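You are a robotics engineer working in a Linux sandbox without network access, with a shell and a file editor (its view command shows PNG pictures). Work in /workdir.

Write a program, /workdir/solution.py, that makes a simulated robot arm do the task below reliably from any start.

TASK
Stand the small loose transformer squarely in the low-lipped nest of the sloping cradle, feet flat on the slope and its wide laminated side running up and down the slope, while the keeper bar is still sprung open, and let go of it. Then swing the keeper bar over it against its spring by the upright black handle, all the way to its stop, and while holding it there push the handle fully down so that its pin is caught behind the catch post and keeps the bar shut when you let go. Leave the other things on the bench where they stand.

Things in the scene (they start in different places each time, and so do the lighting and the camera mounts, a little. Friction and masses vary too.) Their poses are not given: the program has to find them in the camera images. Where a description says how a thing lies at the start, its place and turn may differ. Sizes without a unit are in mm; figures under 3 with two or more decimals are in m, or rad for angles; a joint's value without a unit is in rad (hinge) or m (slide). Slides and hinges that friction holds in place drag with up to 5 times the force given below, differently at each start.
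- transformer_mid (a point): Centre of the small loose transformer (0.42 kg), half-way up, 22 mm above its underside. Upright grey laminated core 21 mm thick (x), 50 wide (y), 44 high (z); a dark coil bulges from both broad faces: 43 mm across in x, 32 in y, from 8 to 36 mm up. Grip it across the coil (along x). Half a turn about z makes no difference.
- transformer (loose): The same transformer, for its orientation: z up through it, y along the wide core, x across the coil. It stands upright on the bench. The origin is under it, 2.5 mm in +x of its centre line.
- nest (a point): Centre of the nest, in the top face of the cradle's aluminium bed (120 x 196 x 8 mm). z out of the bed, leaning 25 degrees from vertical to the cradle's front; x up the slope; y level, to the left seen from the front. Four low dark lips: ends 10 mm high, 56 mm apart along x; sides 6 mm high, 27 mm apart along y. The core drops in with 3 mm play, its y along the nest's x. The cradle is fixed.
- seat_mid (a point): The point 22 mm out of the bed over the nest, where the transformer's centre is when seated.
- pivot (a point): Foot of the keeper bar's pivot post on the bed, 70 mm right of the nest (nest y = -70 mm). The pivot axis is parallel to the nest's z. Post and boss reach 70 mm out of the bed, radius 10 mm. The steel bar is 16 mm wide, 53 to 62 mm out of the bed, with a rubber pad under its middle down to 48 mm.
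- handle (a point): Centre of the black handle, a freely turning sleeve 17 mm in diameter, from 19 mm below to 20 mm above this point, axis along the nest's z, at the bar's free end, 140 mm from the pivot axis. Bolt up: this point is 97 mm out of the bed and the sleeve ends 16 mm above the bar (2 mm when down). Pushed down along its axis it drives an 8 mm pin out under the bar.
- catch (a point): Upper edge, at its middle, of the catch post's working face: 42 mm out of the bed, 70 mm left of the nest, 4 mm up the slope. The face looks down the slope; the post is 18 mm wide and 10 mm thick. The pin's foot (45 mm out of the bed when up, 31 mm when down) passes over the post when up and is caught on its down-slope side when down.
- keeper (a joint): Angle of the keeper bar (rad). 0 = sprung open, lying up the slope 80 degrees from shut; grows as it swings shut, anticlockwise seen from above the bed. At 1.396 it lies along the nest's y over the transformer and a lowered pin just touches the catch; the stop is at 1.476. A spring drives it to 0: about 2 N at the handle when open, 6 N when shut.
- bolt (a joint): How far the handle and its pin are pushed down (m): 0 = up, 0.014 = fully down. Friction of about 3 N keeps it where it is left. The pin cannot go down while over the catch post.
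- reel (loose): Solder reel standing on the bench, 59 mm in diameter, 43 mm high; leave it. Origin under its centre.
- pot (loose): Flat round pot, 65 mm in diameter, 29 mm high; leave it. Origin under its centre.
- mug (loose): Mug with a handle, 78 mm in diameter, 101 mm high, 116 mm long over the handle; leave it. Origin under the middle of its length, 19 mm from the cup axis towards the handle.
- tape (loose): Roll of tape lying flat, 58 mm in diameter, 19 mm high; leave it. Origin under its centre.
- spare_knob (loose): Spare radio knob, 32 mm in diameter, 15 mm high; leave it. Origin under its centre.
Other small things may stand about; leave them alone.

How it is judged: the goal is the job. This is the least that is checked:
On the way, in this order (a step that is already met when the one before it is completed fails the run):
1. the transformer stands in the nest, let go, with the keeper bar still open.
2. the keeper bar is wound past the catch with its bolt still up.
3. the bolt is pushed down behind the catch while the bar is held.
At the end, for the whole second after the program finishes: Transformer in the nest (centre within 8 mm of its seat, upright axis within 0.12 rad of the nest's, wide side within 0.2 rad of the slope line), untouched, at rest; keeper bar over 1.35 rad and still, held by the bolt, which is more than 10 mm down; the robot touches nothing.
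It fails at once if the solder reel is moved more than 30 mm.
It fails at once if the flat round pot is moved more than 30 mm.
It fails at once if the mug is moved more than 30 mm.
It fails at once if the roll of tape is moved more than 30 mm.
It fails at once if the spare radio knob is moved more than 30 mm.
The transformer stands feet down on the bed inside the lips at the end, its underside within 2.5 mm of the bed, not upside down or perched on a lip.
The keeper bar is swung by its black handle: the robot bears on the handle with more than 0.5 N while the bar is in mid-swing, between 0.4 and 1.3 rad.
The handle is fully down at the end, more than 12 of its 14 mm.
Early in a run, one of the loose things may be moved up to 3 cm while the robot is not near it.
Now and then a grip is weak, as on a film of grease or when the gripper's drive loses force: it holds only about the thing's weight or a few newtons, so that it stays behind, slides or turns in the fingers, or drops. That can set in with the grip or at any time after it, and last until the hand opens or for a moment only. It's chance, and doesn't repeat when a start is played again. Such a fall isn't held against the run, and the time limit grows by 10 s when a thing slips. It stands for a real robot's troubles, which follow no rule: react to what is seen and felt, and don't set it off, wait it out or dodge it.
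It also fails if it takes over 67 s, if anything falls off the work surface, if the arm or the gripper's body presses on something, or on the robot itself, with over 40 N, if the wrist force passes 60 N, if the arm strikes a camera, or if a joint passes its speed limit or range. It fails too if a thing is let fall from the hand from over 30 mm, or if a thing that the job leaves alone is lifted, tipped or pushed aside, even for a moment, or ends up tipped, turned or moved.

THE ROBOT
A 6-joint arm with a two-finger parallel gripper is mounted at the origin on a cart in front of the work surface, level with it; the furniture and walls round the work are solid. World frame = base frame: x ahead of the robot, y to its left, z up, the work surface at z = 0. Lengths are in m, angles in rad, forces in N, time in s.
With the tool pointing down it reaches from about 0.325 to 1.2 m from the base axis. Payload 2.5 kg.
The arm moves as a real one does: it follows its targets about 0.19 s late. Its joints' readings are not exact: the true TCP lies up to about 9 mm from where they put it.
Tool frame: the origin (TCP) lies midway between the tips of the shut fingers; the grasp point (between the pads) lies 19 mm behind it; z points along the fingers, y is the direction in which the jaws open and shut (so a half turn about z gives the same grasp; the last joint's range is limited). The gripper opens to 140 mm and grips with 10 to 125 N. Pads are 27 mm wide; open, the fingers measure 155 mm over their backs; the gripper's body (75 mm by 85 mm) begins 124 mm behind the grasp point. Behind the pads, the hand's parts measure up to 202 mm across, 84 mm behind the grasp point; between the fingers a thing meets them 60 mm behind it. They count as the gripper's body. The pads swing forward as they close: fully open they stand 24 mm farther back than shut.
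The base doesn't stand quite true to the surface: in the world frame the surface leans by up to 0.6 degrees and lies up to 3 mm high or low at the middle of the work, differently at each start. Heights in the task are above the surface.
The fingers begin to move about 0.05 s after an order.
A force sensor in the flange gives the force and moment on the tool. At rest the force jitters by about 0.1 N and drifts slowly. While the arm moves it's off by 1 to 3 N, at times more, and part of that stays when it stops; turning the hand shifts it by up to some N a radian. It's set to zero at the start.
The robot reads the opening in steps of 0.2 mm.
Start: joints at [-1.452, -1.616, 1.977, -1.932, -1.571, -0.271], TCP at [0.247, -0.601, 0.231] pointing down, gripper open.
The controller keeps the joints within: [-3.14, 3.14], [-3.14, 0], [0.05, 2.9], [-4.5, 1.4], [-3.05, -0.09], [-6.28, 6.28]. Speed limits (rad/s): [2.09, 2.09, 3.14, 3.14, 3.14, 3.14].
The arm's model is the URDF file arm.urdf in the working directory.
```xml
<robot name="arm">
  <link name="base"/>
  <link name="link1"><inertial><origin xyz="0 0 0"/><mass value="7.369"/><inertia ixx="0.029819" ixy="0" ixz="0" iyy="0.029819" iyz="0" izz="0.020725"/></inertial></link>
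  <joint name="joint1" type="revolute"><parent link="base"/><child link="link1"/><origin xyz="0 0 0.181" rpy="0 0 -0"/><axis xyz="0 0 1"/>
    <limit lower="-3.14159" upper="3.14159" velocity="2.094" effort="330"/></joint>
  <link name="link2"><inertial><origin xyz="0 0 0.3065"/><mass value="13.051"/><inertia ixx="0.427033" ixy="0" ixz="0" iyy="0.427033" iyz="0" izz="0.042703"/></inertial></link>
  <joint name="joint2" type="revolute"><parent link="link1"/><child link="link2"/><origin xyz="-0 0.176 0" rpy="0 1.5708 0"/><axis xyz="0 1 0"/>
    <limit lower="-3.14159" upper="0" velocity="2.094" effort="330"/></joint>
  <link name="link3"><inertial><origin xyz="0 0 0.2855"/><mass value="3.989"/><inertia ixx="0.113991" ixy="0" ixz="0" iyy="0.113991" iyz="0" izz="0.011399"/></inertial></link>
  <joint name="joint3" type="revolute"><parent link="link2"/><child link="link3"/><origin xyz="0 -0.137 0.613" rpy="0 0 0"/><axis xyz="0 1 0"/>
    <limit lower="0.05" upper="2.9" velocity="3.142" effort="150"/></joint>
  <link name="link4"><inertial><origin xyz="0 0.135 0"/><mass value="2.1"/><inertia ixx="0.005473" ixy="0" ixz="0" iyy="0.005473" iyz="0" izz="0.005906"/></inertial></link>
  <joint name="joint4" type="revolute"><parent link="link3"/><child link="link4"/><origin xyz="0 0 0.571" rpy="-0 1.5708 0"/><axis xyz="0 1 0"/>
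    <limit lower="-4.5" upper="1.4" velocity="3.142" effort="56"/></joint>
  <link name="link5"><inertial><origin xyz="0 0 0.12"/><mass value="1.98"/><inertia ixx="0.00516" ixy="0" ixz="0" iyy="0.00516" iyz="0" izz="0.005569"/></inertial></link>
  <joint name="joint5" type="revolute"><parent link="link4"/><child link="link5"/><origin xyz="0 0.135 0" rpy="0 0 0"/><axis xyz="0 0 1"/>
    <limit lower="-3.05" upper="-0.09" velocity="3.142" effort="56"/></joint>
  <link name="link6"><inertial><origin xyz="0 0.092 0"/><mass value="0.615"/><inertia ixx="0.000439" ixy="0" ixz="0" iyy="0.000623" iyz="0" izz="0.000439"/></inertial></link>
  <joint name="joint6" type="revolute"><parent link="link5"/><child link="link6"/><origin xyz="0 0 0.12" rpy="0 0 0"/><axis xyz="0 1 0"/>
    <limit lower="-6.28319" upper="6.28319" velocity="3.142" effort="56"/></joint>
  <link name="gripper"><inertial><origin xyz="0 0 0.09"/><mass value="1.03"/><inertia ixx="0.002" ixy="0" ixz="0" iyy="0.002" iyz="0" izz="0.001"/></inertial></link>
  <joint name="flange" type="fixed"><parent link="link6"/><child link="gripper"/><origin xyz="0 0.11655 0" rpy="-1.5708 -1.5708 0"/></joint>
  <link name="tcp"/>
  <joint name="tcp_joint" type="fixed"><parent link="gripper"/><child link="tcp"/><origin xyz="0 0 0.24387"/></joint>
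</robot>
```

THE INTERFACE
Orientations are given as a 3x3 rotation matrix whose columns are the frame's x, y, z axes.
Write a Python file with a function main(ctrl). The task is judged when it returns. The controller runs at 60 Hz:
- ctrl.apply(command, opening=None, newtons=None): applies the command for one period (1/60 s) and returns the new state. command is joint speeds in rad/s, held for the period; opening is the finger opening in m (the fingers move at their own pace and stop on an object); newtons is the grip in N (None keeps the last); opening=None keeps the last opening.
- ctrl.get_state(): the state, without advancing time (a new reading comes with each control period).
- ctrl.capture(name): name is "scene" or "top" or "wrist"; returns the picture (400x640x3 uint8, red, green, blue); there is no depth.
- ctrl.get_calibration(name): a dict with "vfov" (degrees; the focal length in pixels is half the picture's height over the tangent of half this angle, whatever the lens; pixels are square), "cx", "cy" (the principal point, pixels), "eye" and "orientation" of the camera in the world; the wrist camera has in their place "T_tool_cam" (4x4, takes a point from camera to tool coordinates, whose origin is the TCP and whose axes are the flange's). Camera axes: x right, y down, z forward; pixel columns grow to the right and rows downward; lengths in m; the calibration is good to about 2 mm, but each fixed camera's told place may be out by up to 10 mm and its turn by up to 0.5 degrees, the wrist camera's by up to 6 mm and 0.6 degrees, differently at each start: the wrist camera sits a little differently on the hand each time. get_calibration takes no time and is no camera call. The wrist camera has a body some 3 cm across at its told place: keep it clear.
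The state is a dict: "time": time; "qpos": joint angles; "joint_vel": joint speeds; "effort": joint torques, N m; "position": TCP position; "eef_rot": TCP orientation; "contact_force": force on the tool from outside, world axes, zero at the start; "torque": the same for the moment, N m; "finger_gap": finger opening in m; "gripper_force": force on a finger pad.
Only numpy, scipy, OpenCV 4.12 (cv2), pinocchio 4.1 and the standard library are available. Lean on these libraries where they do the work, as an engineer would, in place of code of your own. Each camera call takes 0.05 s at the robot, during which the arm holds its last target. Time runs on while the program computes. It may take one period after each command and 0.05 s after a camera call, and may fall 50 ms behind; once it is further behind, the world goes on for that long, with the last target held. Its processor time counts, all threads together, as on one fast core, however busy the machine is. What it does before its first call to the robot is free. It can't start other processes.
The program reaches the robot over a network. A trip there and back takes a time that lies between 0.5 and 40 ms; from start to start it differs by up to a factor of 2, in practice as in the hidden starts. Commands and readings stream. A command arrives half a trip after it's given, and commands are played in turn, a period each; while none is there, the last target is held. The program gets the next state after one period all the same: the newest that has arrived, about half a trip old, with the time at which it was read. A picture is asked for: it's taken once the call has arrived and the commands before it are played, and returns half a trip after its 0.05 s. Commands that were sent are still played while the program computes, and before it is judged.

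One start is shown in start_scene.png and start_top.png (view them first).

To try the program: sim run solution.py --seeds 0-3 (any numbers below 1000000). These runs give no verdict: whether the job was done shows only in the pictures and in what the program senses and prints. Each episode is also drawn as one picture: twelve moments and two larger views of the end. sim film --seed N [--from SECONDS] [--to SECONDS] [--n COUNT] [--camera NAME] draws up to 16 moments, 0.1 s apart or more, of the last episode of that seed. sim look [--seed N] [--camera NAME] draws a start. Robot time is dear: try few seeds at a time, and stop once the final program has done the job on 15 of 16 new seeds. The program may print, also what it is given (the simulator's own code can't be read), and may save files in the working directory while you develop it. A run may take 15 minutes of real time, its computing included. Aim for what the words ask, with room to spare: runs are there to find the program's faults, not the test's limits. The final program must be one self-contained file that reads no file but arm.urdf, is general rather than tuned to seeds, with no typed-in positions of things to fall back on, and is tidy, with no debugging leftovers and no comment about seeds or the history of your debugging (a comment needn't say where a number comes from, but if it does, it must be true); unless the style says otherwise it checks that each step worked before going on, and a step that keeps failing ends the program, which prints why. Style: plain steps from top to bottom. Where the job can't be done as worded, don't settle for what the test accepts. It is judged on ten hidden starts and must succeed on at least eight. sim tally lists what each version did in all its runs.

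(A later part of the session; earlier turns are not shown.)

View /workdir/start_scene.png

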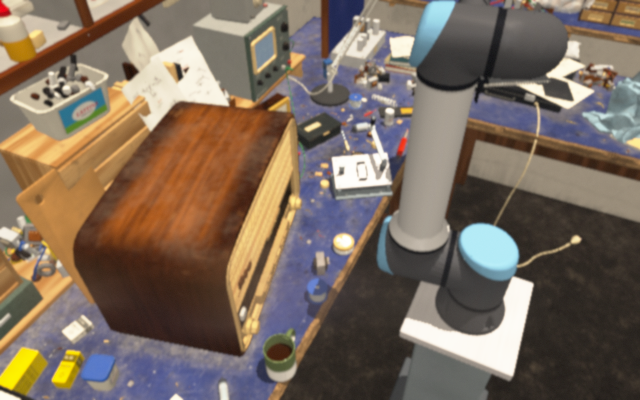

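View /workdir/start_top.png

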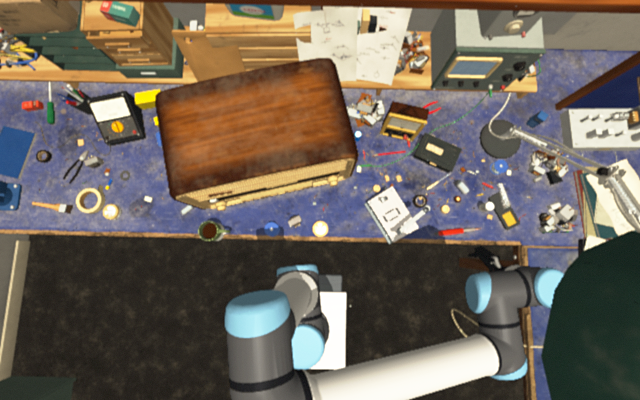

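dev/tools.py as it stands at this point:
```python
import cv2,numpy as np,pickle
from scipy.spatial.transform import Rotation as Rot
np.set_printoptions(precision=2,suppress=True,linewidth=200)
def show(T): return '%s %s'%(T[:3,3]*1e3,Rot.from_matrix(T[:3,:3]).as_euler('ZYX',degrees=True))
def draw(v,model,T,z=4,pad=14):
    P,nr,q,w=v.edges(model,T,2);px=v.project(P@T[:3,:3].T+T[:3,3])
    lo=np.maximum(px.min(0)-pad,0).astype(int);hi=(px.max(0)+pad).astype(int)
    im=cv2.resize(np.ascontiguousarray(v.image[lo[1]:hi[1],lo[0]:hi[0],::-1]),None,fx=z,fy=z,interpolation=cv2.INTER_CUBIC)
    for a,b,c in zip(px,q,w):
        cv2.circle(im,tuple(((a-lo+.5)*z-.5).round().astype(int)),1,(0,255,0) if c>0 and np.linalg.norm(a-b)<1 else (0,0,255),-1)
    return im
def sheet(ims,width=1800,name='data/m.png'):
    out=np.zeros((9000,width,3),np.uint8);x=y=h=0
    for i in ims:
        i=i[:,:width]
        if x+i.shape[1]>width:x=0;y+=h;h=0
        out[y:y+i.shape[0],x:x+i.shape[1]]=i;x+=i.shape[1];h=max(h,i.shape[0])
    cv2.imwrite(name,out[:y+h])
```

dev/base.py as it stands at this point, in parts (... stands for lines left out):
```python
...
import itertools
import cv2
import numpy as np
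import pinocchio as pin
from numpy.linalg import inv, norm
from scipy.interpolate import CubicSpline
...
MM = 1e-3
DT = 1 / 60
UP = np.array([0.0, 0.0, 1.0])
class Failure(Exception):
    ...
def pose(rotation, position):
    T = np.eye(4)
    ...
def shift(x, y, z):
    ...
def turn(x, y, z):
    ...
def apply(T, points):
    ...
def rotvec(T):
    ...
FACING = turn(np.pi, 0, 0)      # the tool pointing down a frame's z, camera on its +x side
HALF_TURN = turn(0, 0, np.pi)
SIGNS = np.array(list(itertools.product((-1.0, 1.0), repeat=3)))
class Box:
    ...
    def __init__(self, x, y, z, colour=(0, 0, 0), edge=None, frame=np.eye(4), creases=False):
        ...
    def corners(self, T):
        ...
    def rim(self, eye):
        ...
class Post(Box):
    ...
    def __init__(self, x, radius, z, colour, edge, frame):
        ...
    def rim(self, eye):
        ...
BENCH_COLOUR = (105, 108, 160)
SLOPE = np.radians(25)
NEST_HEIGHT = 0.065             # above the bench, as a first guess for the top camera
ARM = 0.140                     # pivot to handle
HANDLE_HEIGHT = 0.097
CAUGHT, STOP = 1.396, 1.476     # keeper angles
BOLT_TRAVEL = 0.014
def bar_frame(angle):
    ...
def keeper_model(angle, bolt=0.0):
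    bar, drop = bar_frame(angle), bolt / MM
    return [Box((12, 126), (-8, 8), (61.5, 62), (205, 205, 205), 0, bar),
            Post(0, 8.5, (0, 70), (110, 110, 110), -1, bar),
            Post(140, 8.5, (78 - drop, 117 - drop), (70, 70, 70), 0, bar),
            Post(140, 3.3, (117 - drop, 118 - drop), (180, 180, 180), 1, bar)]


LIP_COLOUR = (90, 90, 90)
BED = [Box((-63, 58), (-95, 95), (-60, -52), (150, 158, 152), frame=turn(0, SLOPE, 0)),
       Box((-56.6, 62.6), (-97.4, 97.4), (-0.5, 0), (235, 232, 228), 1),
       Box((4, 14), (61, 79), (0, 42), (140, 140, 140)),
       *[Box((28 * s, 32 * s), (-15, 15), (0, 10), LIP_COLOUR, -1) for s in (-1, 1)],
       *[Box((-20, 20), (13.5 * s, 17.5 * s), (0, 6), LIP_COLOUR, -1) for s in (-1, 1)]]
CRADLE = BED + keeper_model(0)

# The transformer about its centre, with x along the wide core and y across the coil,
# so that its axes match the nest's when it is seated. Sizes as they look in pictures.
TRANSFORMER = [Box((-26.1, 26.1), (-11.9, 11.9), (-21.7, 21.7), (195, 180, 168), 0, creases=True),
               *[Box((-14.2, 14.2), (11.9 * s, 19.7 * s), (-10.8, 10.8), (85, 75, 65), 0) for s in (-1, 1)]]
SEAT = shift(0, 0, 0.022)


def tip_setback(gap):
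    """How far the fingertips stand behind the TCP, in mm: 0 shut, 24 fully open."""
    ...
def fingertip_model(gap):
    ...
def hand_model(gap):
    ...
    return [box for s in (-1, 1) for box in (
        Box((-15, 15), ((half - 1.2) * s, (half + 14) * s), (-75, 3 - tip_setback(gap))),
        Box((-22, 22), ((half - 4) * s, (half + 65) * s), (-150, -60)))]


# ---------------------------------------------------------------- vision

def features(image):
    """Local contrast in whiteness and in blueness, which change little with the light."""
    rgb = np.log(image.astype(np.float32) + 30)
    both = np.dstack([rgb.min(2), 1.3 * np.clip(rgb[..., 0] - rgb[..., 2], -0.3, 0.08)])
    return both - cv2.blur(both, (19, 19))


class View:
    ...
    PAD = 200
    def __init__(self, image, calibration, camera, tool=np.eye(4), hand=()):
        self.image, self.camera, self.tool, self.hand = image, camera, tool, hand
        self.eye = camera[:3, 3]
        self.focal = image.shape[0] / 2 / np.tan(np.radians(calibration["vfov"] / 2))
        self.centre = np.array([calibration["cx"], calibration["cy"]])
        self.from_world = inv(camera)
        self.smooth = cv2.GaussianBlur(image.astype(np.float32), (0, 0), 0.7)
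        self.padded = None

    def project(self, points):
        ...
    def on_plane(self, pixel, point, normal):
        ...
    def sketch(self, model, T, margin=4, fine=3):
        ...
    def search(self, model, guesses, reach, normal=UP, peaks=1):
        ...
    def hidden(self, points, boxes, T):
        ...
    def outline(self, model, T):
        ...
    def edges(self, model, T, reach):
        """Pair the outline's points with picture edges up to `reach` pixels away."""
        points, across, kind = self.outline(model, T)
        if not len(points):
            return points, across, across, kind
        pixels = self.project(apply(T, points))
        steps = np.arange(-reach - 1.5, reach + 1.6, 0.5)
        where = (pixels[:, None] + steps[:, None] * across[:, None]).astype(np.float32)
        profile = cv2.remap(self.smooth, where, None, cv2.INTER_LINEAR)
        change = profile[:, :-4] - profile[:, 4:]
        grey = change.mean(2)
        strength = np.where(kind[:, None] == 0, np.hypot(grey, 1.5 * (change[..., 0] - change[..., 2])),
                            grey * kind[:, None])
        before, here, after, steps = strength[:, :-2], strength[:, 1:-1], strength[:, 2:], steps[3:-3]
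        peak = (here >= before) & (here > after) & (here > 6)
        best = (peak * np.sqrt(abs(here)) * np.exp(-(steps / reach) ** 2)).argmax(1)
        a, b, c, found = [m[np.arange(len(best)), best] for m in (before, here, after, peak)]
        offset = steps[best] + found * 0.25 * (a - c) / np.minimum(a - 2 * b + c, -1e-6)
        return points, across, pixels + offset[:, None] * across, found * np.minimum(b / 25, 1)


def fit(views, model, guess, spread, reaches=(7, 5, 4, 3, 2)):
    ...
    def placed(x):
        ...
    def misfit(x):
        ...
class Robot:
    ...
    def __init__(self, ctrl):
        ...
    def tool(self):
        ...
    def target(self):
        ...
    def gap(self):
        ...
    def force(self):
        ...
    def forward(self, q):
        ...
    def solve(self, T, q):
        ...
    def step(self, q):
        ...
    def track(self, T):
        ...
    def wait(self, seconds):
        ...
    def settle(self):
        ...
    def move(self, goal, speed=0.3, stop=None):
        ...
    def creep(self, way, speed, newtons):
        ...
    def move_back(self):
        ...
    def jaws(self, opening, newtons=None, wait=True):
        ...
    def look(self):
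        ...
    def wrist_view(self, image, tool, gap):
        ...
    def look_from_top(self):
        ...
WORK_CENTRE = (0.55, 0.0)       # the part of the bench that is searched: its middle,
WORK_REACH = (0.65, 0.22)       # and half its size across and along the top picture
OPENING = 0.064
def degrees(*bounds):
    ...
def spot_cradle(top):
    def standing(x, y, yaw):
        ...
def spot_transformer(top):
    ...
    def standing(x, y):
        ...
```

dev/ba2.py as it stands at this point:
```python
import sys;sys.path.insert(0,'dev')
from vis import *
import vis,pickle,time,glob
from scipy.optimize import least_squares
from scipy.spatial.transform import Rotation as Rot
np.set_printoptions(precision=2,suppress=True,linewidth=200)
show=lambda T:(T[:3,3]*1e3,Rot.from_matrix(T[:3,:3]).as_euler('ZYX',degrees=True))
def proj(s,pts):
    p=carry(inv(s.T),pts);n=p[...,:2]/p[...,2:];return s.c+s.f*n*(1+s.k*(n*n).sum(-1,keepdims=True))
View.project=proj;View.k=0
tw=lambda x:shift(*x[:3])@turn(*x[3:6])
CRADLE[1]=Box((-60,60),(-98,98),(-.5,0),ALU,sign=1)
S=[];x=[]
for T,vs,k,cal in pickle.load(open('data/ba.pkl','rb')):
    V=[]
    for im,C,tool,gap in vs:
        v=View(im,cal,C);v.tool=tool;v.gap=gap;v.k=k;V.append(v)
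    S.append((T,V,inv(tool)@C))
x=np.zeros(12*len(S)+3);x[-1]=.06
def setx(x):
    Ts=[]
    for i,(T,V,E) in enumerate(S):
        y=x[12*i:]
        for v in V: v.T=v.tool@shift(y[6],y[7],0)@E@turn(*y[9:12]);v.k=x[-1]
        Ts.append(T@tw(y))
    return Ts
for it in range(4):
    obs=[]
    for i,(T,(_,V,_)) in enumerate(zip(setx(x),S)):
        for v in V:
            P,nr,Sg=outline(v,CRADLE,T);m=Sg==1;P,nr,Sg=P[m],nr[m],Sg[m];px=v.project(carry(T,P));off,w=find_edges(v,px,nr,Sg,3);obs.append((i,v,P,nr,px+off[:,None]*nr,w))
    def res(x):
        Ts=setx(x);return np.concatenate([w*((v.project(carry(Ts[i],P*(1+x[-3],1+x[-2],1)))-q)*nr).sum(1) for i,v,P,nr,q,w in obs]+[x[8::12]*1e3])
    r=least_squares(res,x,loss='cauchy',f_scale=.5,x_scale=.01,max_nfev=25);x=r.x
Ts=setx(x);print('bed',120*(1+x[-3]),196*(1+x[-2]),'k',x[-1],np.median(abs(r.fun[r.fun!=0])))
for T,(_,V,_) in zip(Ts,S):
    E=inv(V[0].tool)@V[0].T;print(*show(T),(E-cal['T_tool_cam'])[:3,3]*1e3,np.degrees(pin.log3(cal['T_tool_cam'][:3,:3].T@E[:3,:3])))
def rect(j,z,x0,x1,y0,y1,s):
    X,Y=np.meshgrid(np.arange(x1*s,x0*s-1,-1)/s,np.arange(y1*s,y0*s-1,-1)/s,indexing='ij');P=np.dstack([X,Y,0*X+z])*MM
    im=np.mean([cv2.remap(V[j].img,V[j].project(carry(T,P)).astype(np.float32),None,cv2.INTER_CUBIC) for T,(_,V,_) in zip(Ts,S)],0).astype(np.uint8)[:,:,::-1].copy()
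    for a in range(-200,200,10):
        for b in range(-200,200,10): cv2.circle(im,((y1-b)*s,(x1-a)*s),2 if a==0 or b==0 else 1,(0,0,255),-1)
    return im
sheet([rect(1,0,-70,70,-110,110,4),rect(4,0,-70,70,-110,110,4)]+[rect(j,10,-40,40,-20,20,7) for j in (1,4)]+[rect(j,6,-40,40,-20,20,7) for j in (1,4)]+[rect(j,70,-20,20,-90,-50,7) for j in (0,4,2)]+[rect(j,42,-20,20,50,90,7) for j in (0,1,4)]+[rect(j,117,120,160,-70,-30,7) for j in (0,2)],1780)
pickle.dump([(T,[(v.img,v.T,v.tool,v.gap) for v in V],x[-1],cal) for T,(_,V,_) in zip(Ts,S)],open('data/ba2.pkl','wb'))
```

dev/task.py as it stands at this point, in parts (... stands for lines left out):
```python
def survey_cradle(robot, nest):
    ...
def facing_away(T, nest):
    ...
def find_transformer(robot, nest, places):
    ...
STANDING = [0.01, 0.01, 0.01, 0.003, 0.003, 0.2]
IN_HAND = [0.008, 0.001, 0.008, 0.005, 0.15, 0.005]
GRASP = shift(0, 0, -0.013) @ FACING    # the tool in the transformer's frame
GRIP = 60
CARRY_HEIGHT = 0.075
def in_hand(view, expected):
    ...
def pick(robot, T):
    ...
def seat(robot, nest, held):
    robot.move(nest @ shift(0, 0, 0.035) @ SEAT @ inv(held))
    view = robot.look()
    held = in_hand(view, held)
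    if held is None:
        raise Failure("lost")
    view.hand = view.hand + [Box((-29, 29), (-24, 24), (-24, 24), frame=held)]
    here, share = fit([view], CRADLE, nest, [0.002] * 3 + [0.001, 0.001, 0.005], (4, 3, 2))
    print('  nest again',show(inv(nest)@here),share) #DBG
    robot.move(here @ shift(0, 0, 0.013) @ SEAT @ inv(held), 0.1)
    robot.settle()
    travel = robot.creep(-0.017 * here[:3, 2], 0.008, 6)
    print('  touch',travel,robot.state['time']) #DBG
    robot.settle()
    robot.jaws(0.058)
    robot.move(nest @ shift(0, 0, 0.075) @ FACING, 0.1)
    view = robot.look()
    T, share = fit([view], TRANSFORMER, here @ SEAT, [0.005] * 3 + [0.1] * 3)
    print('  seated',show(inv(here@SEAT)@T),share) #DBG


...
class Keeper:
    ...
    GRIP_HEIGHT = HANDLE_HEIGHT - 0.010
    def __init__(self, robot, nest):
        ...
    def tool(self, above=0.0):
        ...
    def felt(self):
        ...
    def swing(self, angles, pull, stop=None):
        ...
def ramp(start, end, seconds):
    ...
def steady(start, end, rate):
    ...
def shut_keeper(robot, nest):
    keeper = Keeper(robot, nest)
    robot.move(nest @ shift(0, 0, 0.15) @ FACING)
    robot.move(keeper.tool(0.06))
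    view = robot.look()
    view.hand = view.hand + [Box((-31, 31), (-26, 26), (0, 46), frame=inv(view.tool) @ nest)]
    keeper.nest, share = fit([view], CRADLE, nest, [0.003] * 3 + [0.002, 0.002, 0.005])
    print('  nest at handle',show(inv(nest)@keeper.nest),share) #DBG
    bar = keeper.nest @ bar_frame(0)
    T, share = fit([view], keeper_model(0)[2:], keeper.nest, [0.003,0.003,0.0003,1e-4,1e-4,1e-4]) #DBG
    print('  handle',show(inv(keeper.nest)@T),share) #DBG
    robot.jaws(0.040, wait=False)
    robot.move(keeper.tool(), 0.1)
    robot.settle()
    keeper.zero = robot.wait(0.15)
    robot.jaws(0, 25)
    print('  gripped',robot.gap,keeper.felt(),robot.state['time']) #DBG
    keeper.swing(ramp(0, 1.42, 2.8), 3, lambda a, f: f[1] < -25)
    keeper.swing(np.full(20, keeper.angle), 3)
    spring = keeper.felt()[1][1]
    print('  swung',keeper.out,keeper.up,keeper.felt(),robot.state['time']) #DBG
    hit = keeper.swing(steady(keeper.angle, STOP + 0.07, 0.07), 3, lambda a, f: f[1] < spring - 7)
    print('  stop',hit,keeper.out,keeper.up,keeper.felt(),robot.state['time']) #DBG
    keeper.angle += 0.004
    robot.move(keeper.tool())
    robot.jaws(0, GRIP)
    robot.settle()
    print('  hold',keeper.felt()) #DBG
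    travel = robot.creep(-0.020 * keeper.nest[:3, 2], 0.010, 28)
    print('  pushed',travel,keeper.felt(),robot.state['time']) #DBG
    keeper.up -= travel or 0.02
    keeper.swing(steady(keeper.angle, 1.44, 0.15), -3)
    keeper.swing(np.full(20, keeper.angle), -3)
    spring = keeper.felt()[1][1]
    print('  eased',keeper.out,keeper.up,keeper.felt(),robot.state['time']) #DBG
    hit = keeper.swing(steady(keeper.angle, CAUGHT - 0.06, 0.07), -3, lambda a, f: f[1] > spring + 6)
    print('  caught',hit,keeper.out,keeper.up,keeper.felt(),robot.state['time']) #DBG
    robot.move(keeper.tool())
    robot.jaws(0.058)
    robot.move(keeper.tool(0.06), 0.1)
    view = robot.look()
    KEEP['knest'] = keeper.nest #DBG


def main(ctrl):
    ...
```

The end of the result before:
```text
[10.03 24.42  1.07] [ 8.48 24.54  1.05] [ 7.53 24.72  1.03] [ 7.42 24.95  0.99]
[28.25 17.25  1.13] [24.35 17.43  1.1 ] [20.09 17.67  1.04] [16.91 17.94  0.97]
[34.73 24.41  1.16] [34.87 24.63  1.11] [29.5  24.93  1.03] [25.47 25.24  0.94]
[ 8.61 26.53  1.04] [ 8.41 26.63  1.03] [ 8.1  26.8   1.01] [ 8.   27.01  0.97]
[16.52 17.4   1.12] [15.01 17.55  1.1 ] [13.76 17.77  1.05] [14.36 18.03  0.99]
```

```bash
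cd /workdir; python - <<'E'
s=open('dev/base.py').read()
s=s.replace("""        self.smooth = cv2.GaussianBlur(image.astype(np.float32), (0, 0), 0.7)
""","""        self.light = cv2.GaussianBlur(cv2.LUT(image, LINEAR), (0, 0), 0.7)
""")
s=s.replace("""def features(image):""","""GAMMA = 2.2
LINEAR = np.arange(256, dtype=np.float32) ** GAMMA


def features(image):""")
a=s.index("        profile = cv2.remap(");b=s.index("def fit(")
s=s[:a]+'''        profile = cv2.remap(self.light, where, None, cv2.INTER_LINEAR)

        def contrast(values):
            change = values[:, :-4] - values[:, 4:]
            grey = change.mean(2)
            either = np.hypot(grey, 1.5 * (change[..., 0] - change[..., 2]))
            return np.where(kind[:, None] == 0, either, grey * kind[:, None])

        # Edges are judged in picture values but placed in linear light, where blur does not shift them.
        strength, slope = contrast(profile ** (1 / GAMMA))[:, 1:-1], contrast(profile)
        before, here, after, steps = slope[:, :-2], slope[:, 1:-1], slope[:, 2:], steps[3:-3]
        strength = strength * ((here >= before) & (here > after) & (strength > 6))
        best = (np.sqrt(abs(strength)) * np.exp(-(steps / reach) ** 2)).argmax(1)
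        a, b, c, strength = [m[np.arange(len(best)), best] for m in (before, here, after, strength)]
        offset = steps[best] + (strength > 0) * 0.25 * (a - c) / np.minimum(a - 2 * b + c, -1e-6)
        return points, across, pixels + offset[:, None] * across, np.minimum(strength / 25, 1)


'''+s[b:]
open('dev/base.py','w').write(s)
E
cat > dev/t7.py <<'E'
import sys;sys.path.insert(0,'dev')
from base import *
from tools import *
import glob
from scipy.optimize import least_squares
def mount(im,cal,gap):
    e,q=fit([View(im,cal,cal['T_tool_cam'])],fingertip_model(gap),np.eye(4),[0.006] * 3 + [1e-4, 1e-4, 0.003], (16, 12, 8, 4, 2, 2));print('fingers',e[:3,3]*1e3,q);return inv(e)@cal['T_tool_cam']
def views(sh,cal,M):
    return [View(im,cal,pose(s['eef_rot'],s['position'])@M,pose(s['eef_rot'],s['position']),hand_model(s['finger_gap'])) for im,s in sh]
if __name__=='__main__':
  for f,b in zip(sorted(glob.glob('data/p2_*')),pickle.load(open('data/ba2.pkl','rb'))):
    sh,cal,N,X,top,tc=pickle.load(open(f,'rb'))
    V=views(sh[:5],cal,mount(sh[1][0],cal,sh[1][1]['finger_gap']))
    N,q=fit(V[:2],CRADLE,b[0]@shift(-.003,0,-.003),[.01]*3+[.004,.004,.05],(10,7,5,4,3,2));print(show(N),q)
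    for v in V: T,q=fit([v],CRADLE,N,[.01]*3+[.001,.001,.05]);print('   ',show(inv(N)@T),'%.2f'%q)
  log,sh,cal,K=pickle.load(open('data/r0.pkl','rb'));sh=[s[1:3] for s in sh if s[0]=='wrist'];cal=cal['wrist']
  V=views(sh,cal,mount(sh[1][0],cal,sh[1][1]['finger_gap']))
  N,q=fit(V[:2],CRADLE,K['nest'],[.01]*3+[.004,.004,.05]);print(show(N),q)
  for v in V[:2]+V[7:10]: T,q=fit([v],CRADLE,N,[.01]*3+[.001,.001,.05]);print('   ',show(inv(N)@T),'%.2f'%q)
  X=shift(.4444,.1385,.025)@turn(0,0,np.radians(-82.5))
  for v in V[2:5]: T,q=fit([v],TRANSFORMER,X,[.01]*3+[.003,.003,.05]);print('X',show(T),'%.2f'%q)
  for v in V[4:8]: T,q=fit([v],TRANSFORMER,v.tool@FACING@shift(0,0,.01),[.01]*3+[.003,.1,.005]);H=inv(v.tool@FACING)@T;print('held',show(H),'%.2f'%q,'underside at touch',(inv(N)@K['nest']@shift(0,0,.0177)@H)[2,3]*1e3-22)
  T,q=fit([V[8]],TRANSFORMER,N@SEAT,[.01]*3+[.1]*3);print('seated',show(inv(N@SEAT)@T),q)
E
python dev/t7.py; sed -i "s/^O=V\[2:10\]/from t7 import mount\nM=mount(V[1].image,cal['wrist'],.064);V=[View(v.image,cal['wrist'],v.tool@M,v.tool,v.hand) for v in V];O=V[2:10]/" dev/t5.py; python dev/t6.py
```

```text
fingers [-1.53 -1.14 -3.55] 0.6388888888888888
[ 462.49 -357.35   64.39] [-60.8  -24.66   0.18] 0.6236297198538368
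    [-0.15 -0.04  0.65] [0.01 0.   0.01] 0.71
    [0.74 0.02 0.65] [ 0.25  0.   -0.02] 0.57
    [ 1.62 -0.55  7.34] [-0.55  0.01  0.02] 0.76
    [ 1.49 -1.4   0.55] [ 0.01 -0.01 -0.  ] 0.67
    [ 1.36 -0.54  0.38] [ 0.2  -0.01 -0.01] 0.57
fingers [-3.4  -5.34 -1.44] 0.6574074074074074
[ 458.35 -386.03   64.3 ] [-63.65 -24.61  -0.37] 0.6996547756041427
    [0.07 0.12 0.46] [-0.04 -0.01  0.02] 0.72
    [-0.04 -0.08 -0.12] [ 0.01 -0.01  0.  ] 0.70
    [ 0.47  0.3  -1.62] [-0.08 -0.01 -0.  ] 0.77
    [-1.18 -2.14 -0.82] [ 0.15  0.01 -0.01] 0.69
    [-0.25 -1.47  0.37] [ 0.03  0.01 -0.  ] 0.62
fingers [-3.8  -1.57  1.66] 0.6666666666666666
[ 461.44 -360.52   62.49] [-59.14 -25.05   0.57] 0.6631578947368421
    [ 0.13  0.25 -0.29] [-0.07 -0.01  0.01] 0.72
    [-0.07 -0.13  0.02] [ 0.05 -0.   -0.01] 0.58
    [ 0.97 -0.36  0.  ] [-0.12 -0.01 -0.  ] 0.76
    [-2.44 -2.52 -0.02] [ 0.11  0.01 -0.02] 0.66
    [-1.33 -1.44 -0.06] [ 0.16  0.   -0.02] 0.67
fingers [-3.49 -0.09 -2.  ] 0.6296296296296297
[ 513.22 -305.53   62.36] [-52.96 -24.76   0.14] 0.5519630484988453
    [ 0.   -0.    0.14] [-0.15 -0.    0.02] 0.63
    [ 0.02 -0.01  0.03] [ 0.06 -0.01 -0.01] 0.47
    [1.43 0.14 1.74] [-0.08 -0.   -0.01] 0.72
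    [-0.17 -1.73 -0.69] [ 0.23  0.01 -0.01] 0.68
    [ 0.1  -0.85  0.29] [ 0.47  0.01 -0.01] 0.60
fingers [-3.65 -5.29 -2.03] 0.6296296296296297
[ 518.3  -284.62   61.43] [-50.51 -24.03  -0.15] 0.6798603026775321
    [-0.28 -0.04 -0.33] [0.03 0.   0.01] 0.70
    [ 0.21 -0.02  0.06] [-0.04 -0.01  0.01] 0.62
    [0.95 1.41 1.43] [ 0.08 -0.02 -0.04] 0.83
    [ 1.29 -1.02 -0.66] [ 0.09 -0.   -0.01] 0.70
    [ 1.48 -0.52  0.04] [ 0.13  0.   -0.01] 0.66
fingers [-4.75  0.11 -2.3 ] 0.6153846153846154
[ 479.05 -323.95   64.09] [-71.85 -24.5    0.44] 0.7022274325908558
    [0.02 0.17 0.17] [0.01 0.01 0.02] 0.78
    [-0.   -0.14  0.08] [-0.08 -0.    0.02] 0.68
    [ 0.41 -0.29  0.28] [-0.06  0.    0.02] 0.47
    [ 0.49 -0.24  0.27] [-0.11  0.    0.02] 0.54
    [ 0.68 -1.   -0.88] [ 0.86  0.   -0.03] 0.41
X [444.67 140.08  26.95] [-82.79   0.01   0.02] 0.79
X [444.58 138.69  27.83] [-82.54   0.03   0.04] 0.96
X [444.33 139.34  25.3 ] [-82.5   -0.02  -0.03] 0.88
held [-0.85 -0.19 11.58] [ 0.03  0.02 -0.02] 0.90 underside at touch 6.049490798013611
held [-1.08 -0.12 11.07] [ 0.   -0.86 -0.03] 0.87 underside at touch 5.543366007412224
held [-1.18 -0.11 10.87] [ 0.03 -1.06 -0.02] 0.87 underside at touch 5.338812542113843
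held [-1.01 -0.09 10.97] [0.03 0.15 0.02] 0.93 underside at touch 5.43873273779133
seated [-0.97  0.34  7.03] [-0.2   1.11  0.64] 0.9064748201438849
fingers [-3.59 -5.31 -2.15] 0.6057692307692307
[26.24 11.83 21.71 14.3  19.79 10.88] [476.    27.43  22.14] [-86.9   0.   -0. ]
[26.22 11.81 21.75 14.49 19.8  10.63] [475.99  27.39  22.16] [-86.83   0.    -0.  ]
[26.22 11.82 21.75 14.53 19.81 10.54] [476.    27.4   22.15] [-86.89   0.    -0.  ]
[26.22 11.8  21.75 14.55 19.8  10.5 ] [475.99  27.38  22.16] [-86.83   0.    -0.  ]
[26.22 11.81 21.75 14.64 19.81 10.35] [475.99  27.37  22.16] [-86.84   0.    -0.  ]
[26.22 11.81 21.74 14.7  19.81 10.26] [476.    27.37  22.16] [-86.83   0.    -0.  ]
[[-0.01 -0.38 -0.01]
 [ 0.32  0.15 -0.1 ]
 [-0.33  0.7   0.72]
 [ 1.08  0.79  0.47]
 [-1.03 -0.57 -0.04]
 [-0.9  -1.81 -0.11]
 [ 0.25  0.13 -0.19]
 [ 0.44  0.08 -0.68]]
[ 0.06 -0.5   0.7 ] [0.14 0.02 0.03] 0.8449197860962567
[ 0.3   0.18 -0.21] [0.3  0.   0.01] 0.9622641509433962
[0.24 0.71 1.39] [-0.24  0.02 -0.07] 0.9411764705882353
[0.65 0.81 1.8 ] [ 0.64 -0.   -0.06] 0.9451476793248945
[-1.26 -0.45 -0.34] [-0.31  0.02 -0.04] 0.8159722222222222
[-0.96 -2.55  1.22] [ 0.15  0.02 -0.02] 0.8866396761133604
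[ 0.14  0.15 -0.63] [0.21 0.01 0.01] 0.9622641509433962
[ 0.23  0.1  -1.24] [-0.22  0.02 -0.09] 0.8987341772151899
[ 1.56 -0.25  6.44] [ 0.1  -0.07 -0.97] 0.9552238805970149
[ 1.53 -0.21  6.26] [ 0.09 -0.09 -0.83] 0.9701492537313433
[ 1.56 -0.18  6.51] [ 0.23  0.59 -0.73] 0.8910891089108911
[ 1.02 -0.21  5.64] [ 0.11  0.99 -0.89] 0.8805970149253731
```

```bash
cd /workdir; cat > dev/t8.py <<'E'
from t7 import *
log,sh,cal,K=pickle.load(open('data/r0.pkl','rb'));sh=[s[1:3] for s in sh if s[0]=='wrist'];cal=cal['wrist']
V=views(sh,cal,mount(sh[1][0],cal,sh[1][1]['finger_gap']))
N,q=fit(V[:2],CRADLE,K['nest'],[.01]*3+[.004,.004,.05]);print(show(N),q)
W=[];ims=[draw(v,CRADLE,N,3) for v in V[:2]]
for v,m in zip(V[8:11],(CRADLE,CRADLE,BED+keeper_model(CAUGHT,.014))):
    T,q=fit([v],m,N,[.01]*3+[.002,.002,.05]);print('   ',show(inv(N)@T),'%.2f'%q);ims.append(draw(v,m,T,3))
    W.append(View(v.image,cal,inv(T)@v.camera,inv(T)@v.tool,v.hand))
W[2].hand=W[2].hand+[Box((-8,8),(-70,70),(48,62),frame=inv(W[2].tool))]
for w in W: T,q=fit([w],TRANSFORMER,SEAT@shift(0,0,.004),[.01]*3+[.003,.003,.1]);print(show(inv(SEAT)@T),q)
T,q=fit(W,TRANSFORMER,SEAT@shift(0,0,.002),[.01]*3+[.003,.003,.1]);print(show(inv(SEAT)@T),q)
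sheet(ims+[draw(w,TRANSFORMER,T,5) for w in W],2000)
E
python dev/t8.py
```

View /workdir/data/m.png

```text
fingers [-4.75  0.11 -2.3 ] 0.6153846153846154
[ 479.05 -323.95   64.09] [-71.85 -24.5    0.44] 0.7022274325908558
    [ 0.49 -0.25  0.25] [-0.1   0.01  0.06] 0.54
    [ 0.38 -0.95 -0.61] [ 0.69  0.02 -0.21] 0.45
    [ 1.55 -0.75 -1.71] [-0.09  0.06 -0.04] 0.57
[-1.95  0.36  5.1 ] [ 0.12  0.08 -0.03] 0.8622448979591837
[0.69 0.8  3.88] [-0.79  0.02  0.02] 0.5850340136054422
[-2.47 -0.28  9.38] [-0.58  0.   -0.  ] 0.8111111111111111
[-2.06  0.39  5.08] [-0.19  0.1  -0.01] 0.7325842696629213
```

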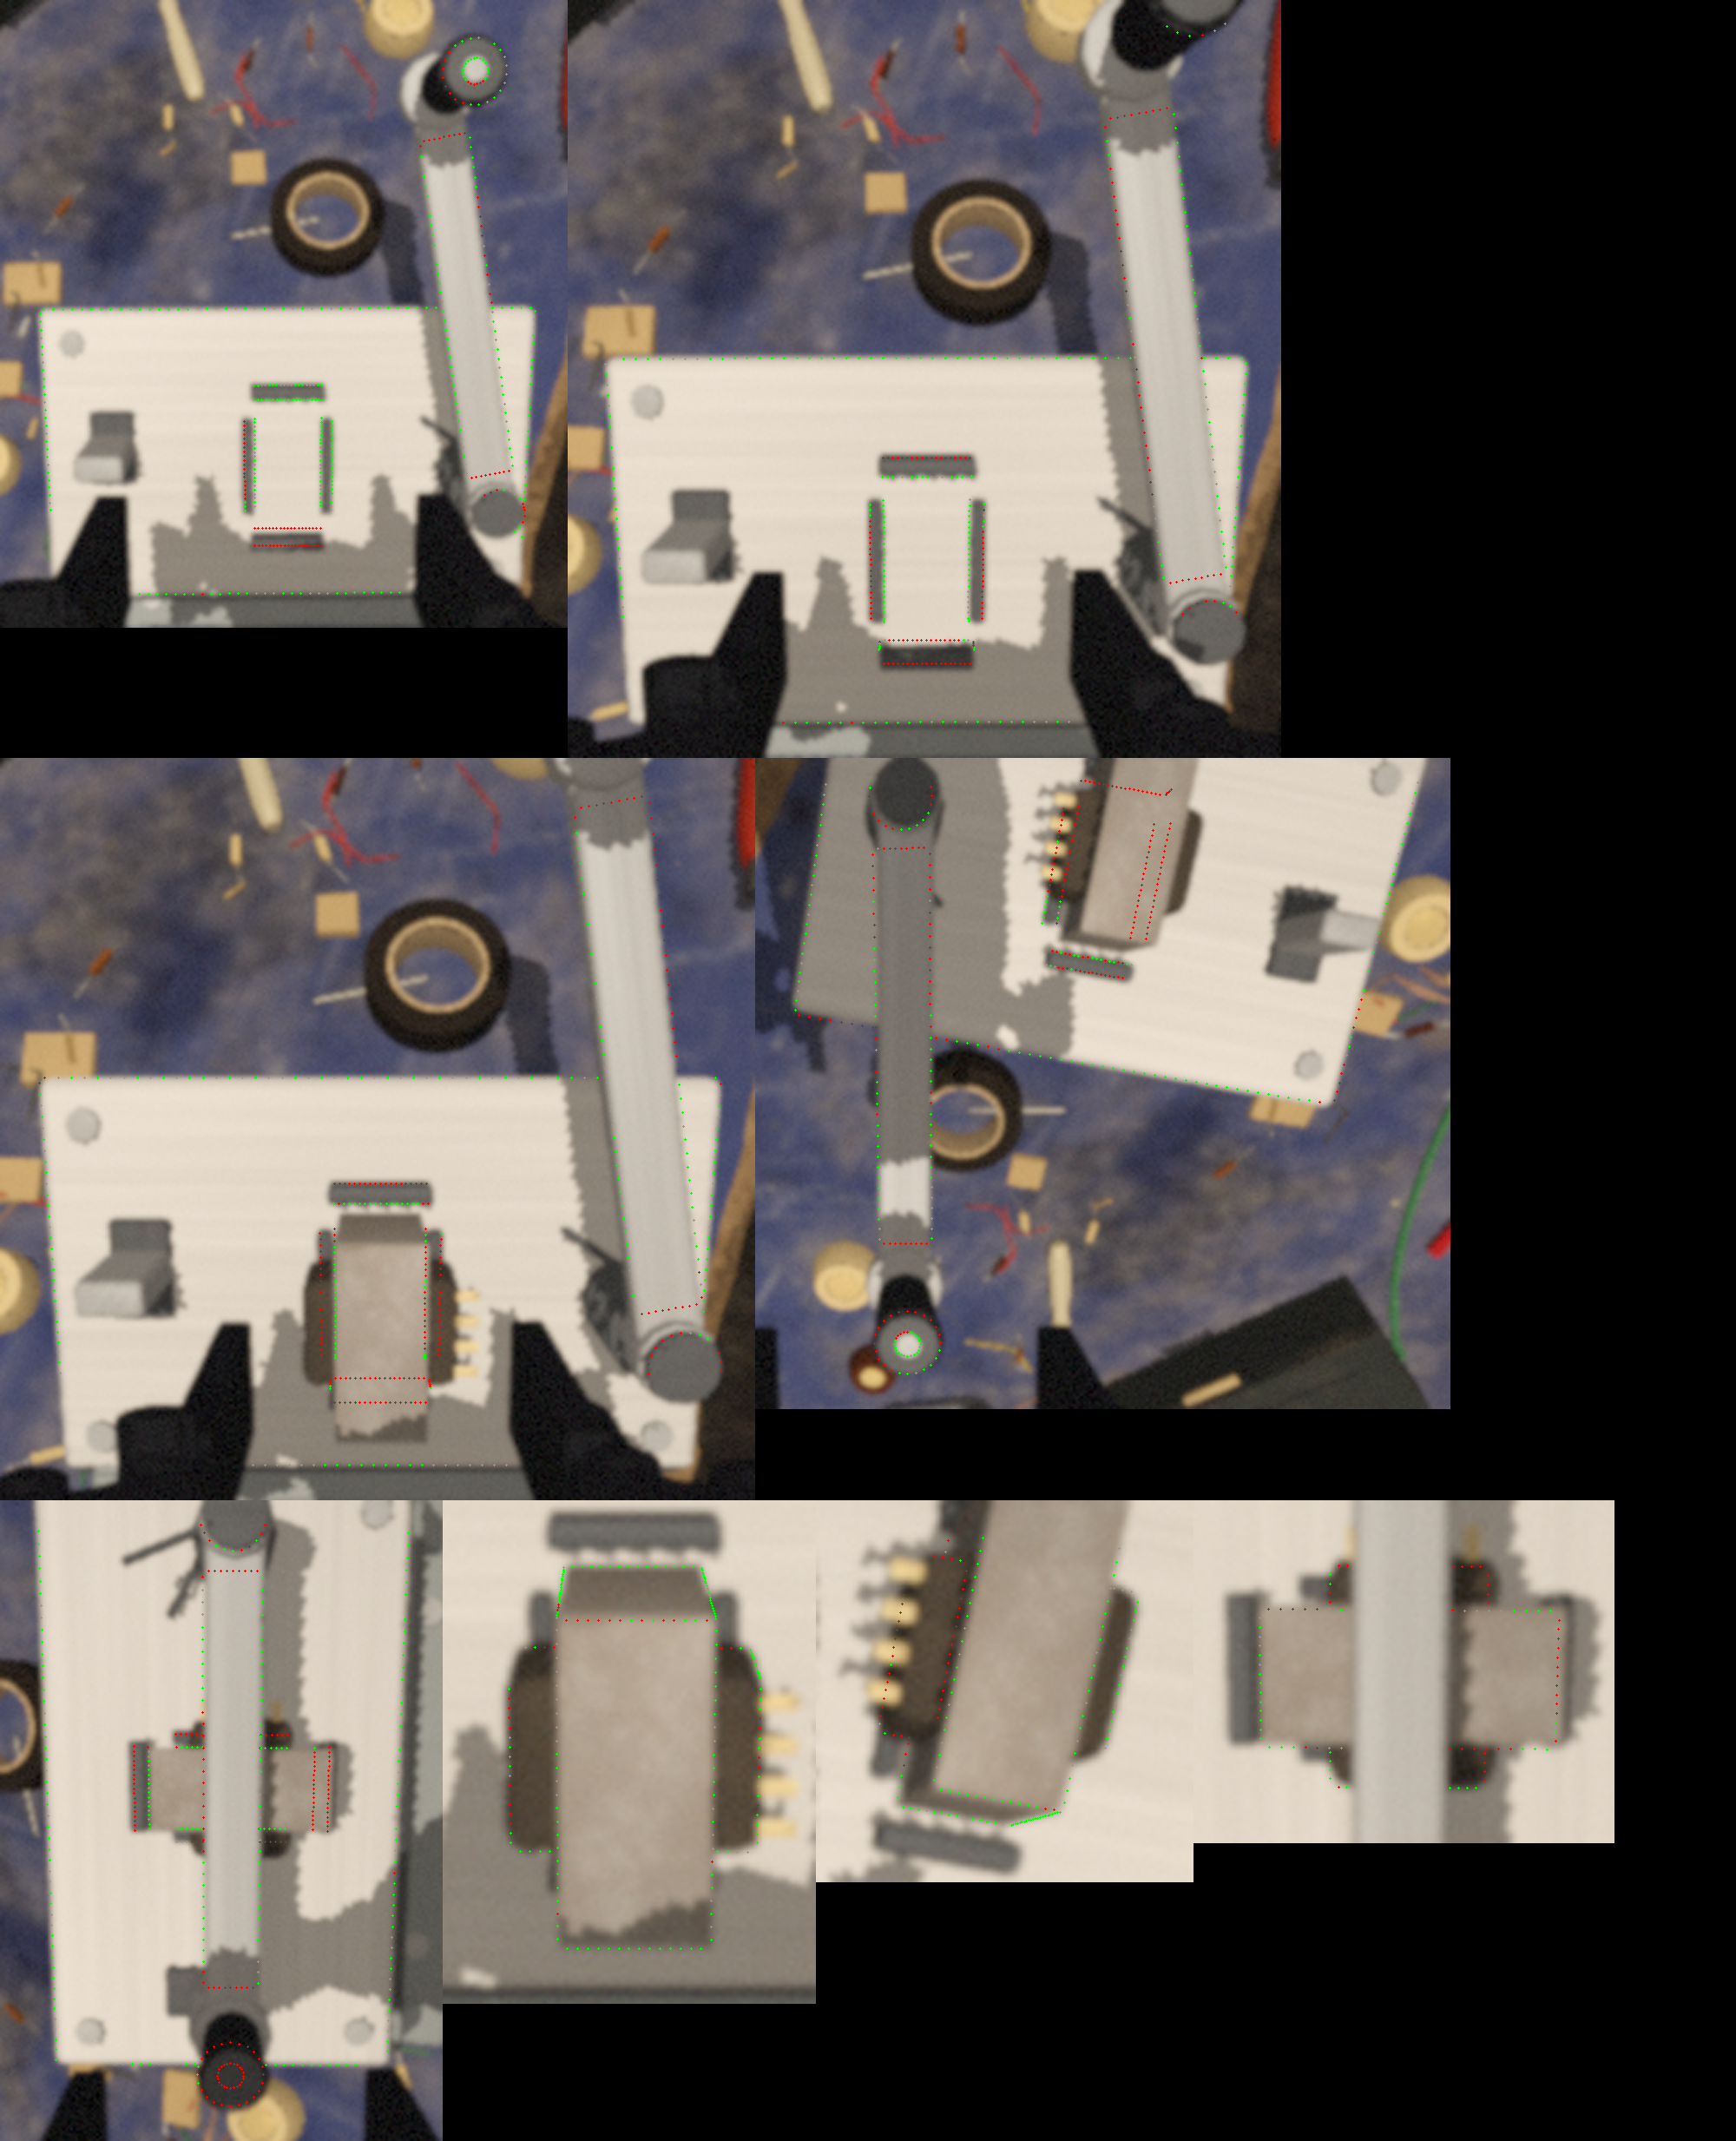

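```bash
cd /workdir; cat > dev/t9.py <<'E'
from t7 import *
names='bedx+ bedx- bedy bedz endin endout sidein sideout sidelen pivr pivz hz hr barw barz catchz'.split()
d0=np.array([62.6,-56.6,97.4,-2,28.5,32.5,13.5,17.5,19.5,8.5,70,117,8.7,8,62,42])
def mk(d):
    bar=bar_frame(0)
    return [Box((d[1],d[0]),(-d[2],d[2]),(d[3]-.5,d[3]),edge=1),*[Box((d[4]*s,d[5]*s),(-15,15),(0,10),edge=-1) for s in(-1,1)],*[Box((-d[8],d[8]),(d[6]*s,d[7]*s),(0,6),edge=-1) for s in(-1,1)],
      Post(0,d[9],(0,d[10]),(0,0,0),-1,bar),Post(140,d[12],(78,d[11]),(0,0,0),0,bar),Box((14,124),(-d[13],d[13]),(d[14]-.5,d[14]),edge=0,frame=bar),Box((4,14),(61,79),(d[15]-.5,d[15]),edge=0)]
S=[]
for f,b in zip(sorted(glob.glob('data/p2_*')),pickle.load(open('data/ba2.pkl','rb'))):
    sh,cal,N,X,top,tc=pickle.load(open(f,'rb'))
    V=views(sh[:5],cal,mount(sh[1][0],cal,sh[1][1]['finger_gap']))
    N,q=fit(V[:2],mk(d0),b[0]@shift(-.003,0,-.001),[.01]*3+[.004,.004,.05],(10,7,5,4,3,2))
    S.append([N,V,[fit([v],mk(d0),N,[.003]*3+[.001,.001,.01])[0] for v in V]])
d=d0.copy();n=len(d)
for it in range(6):
    m=mk(d);obs=[]
    for si,(N,V,Ts) in enumerate(S):
        for vi,(v,T) in enumerate(zip(V,Ts)):
            P,nr,e,w=v.edges(m,T,3 if it<3 else 2);eye=apply(inv(T),v.eye)
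            allp=lambda d:np.concatenate([r for b in mk(d) for r in b.rim(eye)])
            A=allp(d);idx=np.array([np.argmin(norm(A-p,axis=1)) for p in P]);G=np.zeros((len(P),3,n))
            for k in range(n):
                B=allp(d+1e-5*np.eye(n)[k])
                if len(B)==len(A): G[:,:,k]=(B-A)[idx]/1e-5
            obs.append((si,vi,v,P,nr,e,w,G))
    at=lambda x,si,vi:S[si][0]@shift(*(x[n+21*si:][:3]+x[n+21*si+6+3*vi:][:3])*MM)@turn(*x[n+21*si+3:][:3]*.01)
    def f(x): return np.concatenate([w*((v.project(apply(at(x,si,vi),P+G@x[:n]))-e)*nr).sum(1) for si,vi,v,P,nr,e,w,G in obs]+[np.tile(x[n:].reshape(5,21)[:,6:].ravel()*.3,20),x[:n]*.1])
    x=least_squares(f,np.zeros(n+105),loss='cauchy',f_scale=.7,max_nfev=12).x;d=d+x[:n]
    for si in range(5): Ts=[at(x,si,vi) for vi in range(5)];S[si][0]=S[si][0]@shift(*x[n+21*si:][:3]*MM)@turn(*x[n+21*si+3:][:3]*.01);S[si][2]=Ts
    print(' '.join('%s %.1f'%a for a in zip(names,d)))
for s in S: print(show(s[0]))
print(x[n:].reshape(5,21)[:,6:].mean(0).reshape(5,3))
E
python dev/t9.py
```

```text
fingers [-1.53 -1.14 -3.55] 0.6388888888888888
fingers [-3.4  -5.34 -1.44] 0.6574074074074074
fingers [-3.8  -1.57  1.66] 0.6666666666666666
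fingers [-3.49 -0.09 -2.  ] 0.6296296296296297
fingers [-3.65 -5.29 -2.03] 0.6296296296296297
bedx+ 63.1 bedx- -55.6 bedy 97.2 bedz -2.0 endin 28.2 endout 33.6 sidein 13.5 sideout 18.3 sidelen 19.4 pivr 8.6 pivz 68.7 hz 118.8 hr 8.0 barw 7.8 barz 61.3 catchz 41.4
bedx+ 63.1 bedx- -55.6 bedy 97.2 bedz -1.9 endin 28.2 endout 33.6 sidein 13.5 sideout 18.3 sidelen 19.5 pivr 8.6 pivz 68.7 hz 119.0 hr 7.9 barw 7.5 barz 62.0 catchz 41.3
bedx+ 63.1 bedx- -55.6 bedy 97.2 bedz -1.9 endin 28.2 endout 33.6 sidein 13.5 sideout 18.3 sidelen 19.5 pivr 8.6 pivz 68.7 hz 118.9 hr 7.9 barw 7.4 barz 62.5 catchz 41.3
bedx+ 63.1 bedx- -55.6 bedy 97.2 bedz -1.9 endin 28.2 endout 33.6 sidein 13.5 sideout 18.3 sidelen 19.5 pivr 8.6 pivz 68.8 hz 119.0 hr 7.9 barw 7.3 barz 62.7 catchz 41.6
bedx+ 63.1 bedx- -55.6 bedy 97.2 bedz -1.9 endin 28.2 endout 33.6 sidein 13.5 sideout 18.3 sidelen 19.5 pivr 8.6 pivz 68.8 hz 119.0 hr 7.9 barw 7.3 barz 62.8 catchz 41.7
bedx+ 63.1 bedx- -55.6 bedy 97.2 bedz -1.9 endin 28.2 endout 33.6 sidein 13.5 sideout 18.3 sidelen 19.5 pivr 8.6 pivz 68.8 hz 119.1 hr 7.9 barw 7.3 barz 62.8 catchz 41.7
[ 461.82 -356.59   67.32] [-60.71 -24.39  -0.1 ]
[ 456.84 -384.88   65.69] [-63.59 -24.28  -0.39]
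[ 459.76 -359.28   64.13] [-59.19 -24.49   0.25]
[ 512.06 -304.55   64.48] [-52.92 -24.33   0.07]
[ 517.72 -283.83   63.49] [-50.45 -23.66  -0.5 ]
[[-0.16  0.5   0.12]
 [ 0.12  0.39  0.12]
 [ 0.73  0.49  0.  ]
 [-0.68 -1.09 -0.11]
 [-0.25 -0.37 -0.04]]
```

```bash
cd /workdir; python - <<'E'
s=open('dev/base.py').read()
a=s.index("    return [Box((12, 126)");b=s.index("CRADLE = BED")
s=s[:a]+'''    return [Box((0, 140), (-7.4, 7.4), (61.5, 62), (205, 205, 205), 0, bar),
            Post(0, 8.6, (0, 69), (110, 110, 110), -1, bar),
            Post(140, 11, (53, 63), (205, 205, 205), None, bar),
            Post(140, 8, (78 - drop, 118.5 - drop), (70, 70, 70), 0, bar),
            Post(140, 3.1, (118.5 - drop, 119 - drop), (180, 180, 180), 1, bar)]


# The cradle in the nest's frame. The bed's edges are rounded, so its outline lies below its face.
LIP_COLOUR = (90, 90, 90)
BED = [Box((-63, 58), (-95, 95), (-62, -54), (150, 158, 152), frame=turn(0, SLOPE, 0)),
       Box((-55.6, 63.1), (-97.2, 97.2), (-2.4, -1.9), (235, 232, 228), 1),
       Box((4, 14), (61, 79), (0, 42), (140, 140, 140)),
       *[Box((28.2 * s, 33.5 * s), (-15, 15), (0, 10), LIP_COLOUR, -1) for s in (-1, 1)],
       *[Box((-19.5, 19.5), (13.5 * s, 18.3 * s), (0, 6), LIP_COLOUR, -1) for s in (-1, 1)]]
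'''+s[b:]
s=s.replace("Box((-26.1, 26.1), (-11.9, 11.9), (-21.7, 21.7)","Box((-26.4, 26.4), (-11.9, 11.9), (-22, 22)").replace("Box((-14.2, 14.2), (11.9 * s, 19.7 * s), (-10.8, 10.8)","Box((-14.6, 14.6), (11.9 * s, 20 * s), (-10.7, 10.7)")
open('dev/base.py','w').write(s)
s=open('dev/task.py').read()
s=s.replace("keeper_model(0)[2:]","keeper_model(0)[3:]")
s=s.replace("""    travel = robot.creep(-0.017 * here[:3, 2], 0.008, 6)
""","""    travel = robot.creep(-0.017 * here[:3, 2], 0.004, 5)
""")
open('dev/task.py','w').write(s)
E
python dev/t7.py | tail -16; python dev/t8.py
```

```text
    [ 0.79 -0.41  0.16] [ 0.   -0.   -0.01] 0.94
fingers [-4.75  0.11 -2.3 ] 0.6153846153846154
[ 478.74 -322.66   66.21] [-71.83 -24.25   0.18] 0.956989247311828
    [-0.05  0.25  0.31] [-0.02  0.01  0.02] 0.96
    [ 0.08 -0.13 -0.26] [ 0.    0.01 -0.01] 0.96
    [ 0.38 -0.19 -0.04] [-0.    0.   -0.02] 0.64
    [ 0.39 -0.18  0.13] [ 0.02  0.01 -0.03] 0.71
    [ 0.14 -1.07 -1.18] [ 0.55 -0.   -0.05] 0.62
X [444.49 140.34  23.94] [-82.7    0.03  -0.03] 0.86
X [444.43 139.48  25.  ] [-82.66   0.05   0.03] 0.99
X [444.25 139.89  23.61] [-82.53   0.05  -0.04] 0.98
held [-1.3  -0.2  10.17] [ 0.02  0.59 -0.04] 1.00 underside at touch 2.159078705351675
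held [-1.24 -0.12 10.23] [ 0.    0.5  -0.03] 0.99 underside at touch 2.217025508073746
held [-1.29 -0.11 10.12] [ 0.02  0.42 -0.02] 0.99 underside at touch 2.112848809893748
held [-1.75 -0.11  9.06] [0.03 0.24 0.01] 0.94 underside at touch 1.0409214669228177
seated [-1.66  0.16  1.52] [-0.14  0.9   1.03] 0.9290780141843972
fingers [-4.75  0.11 -2.3 ] 0.6153846153846154
[ 478.74 -322.66   66.21] [-71.83 -24.25   0.18] 0.956989247311828
    [ 0.4  -0.18  0.22] [ 0.01  0.05 -0.08] 0.71
    [ 0.12 -1.06 -0.96] [ 0.43 -0.01 -0.2 ] 0.64
    [ 1.22 -1.19 -0.05] [-0.03  0.09 -0.09] 0.74
[-1.98 -0.04  1.02] [0.18 0.1  0.05] 0.9141104294478528
[-2.01  0.56  1.59] [-0.39  0.06  0.01] 0.7560975609756098
[-2.07 -0.2   1.7 ] [-0.58  0.   -0.  ] 0.8777777777777778
[-1.92  0.09  2.25] [-0.22  0.12  0.  ] 0.8401826484018264
```

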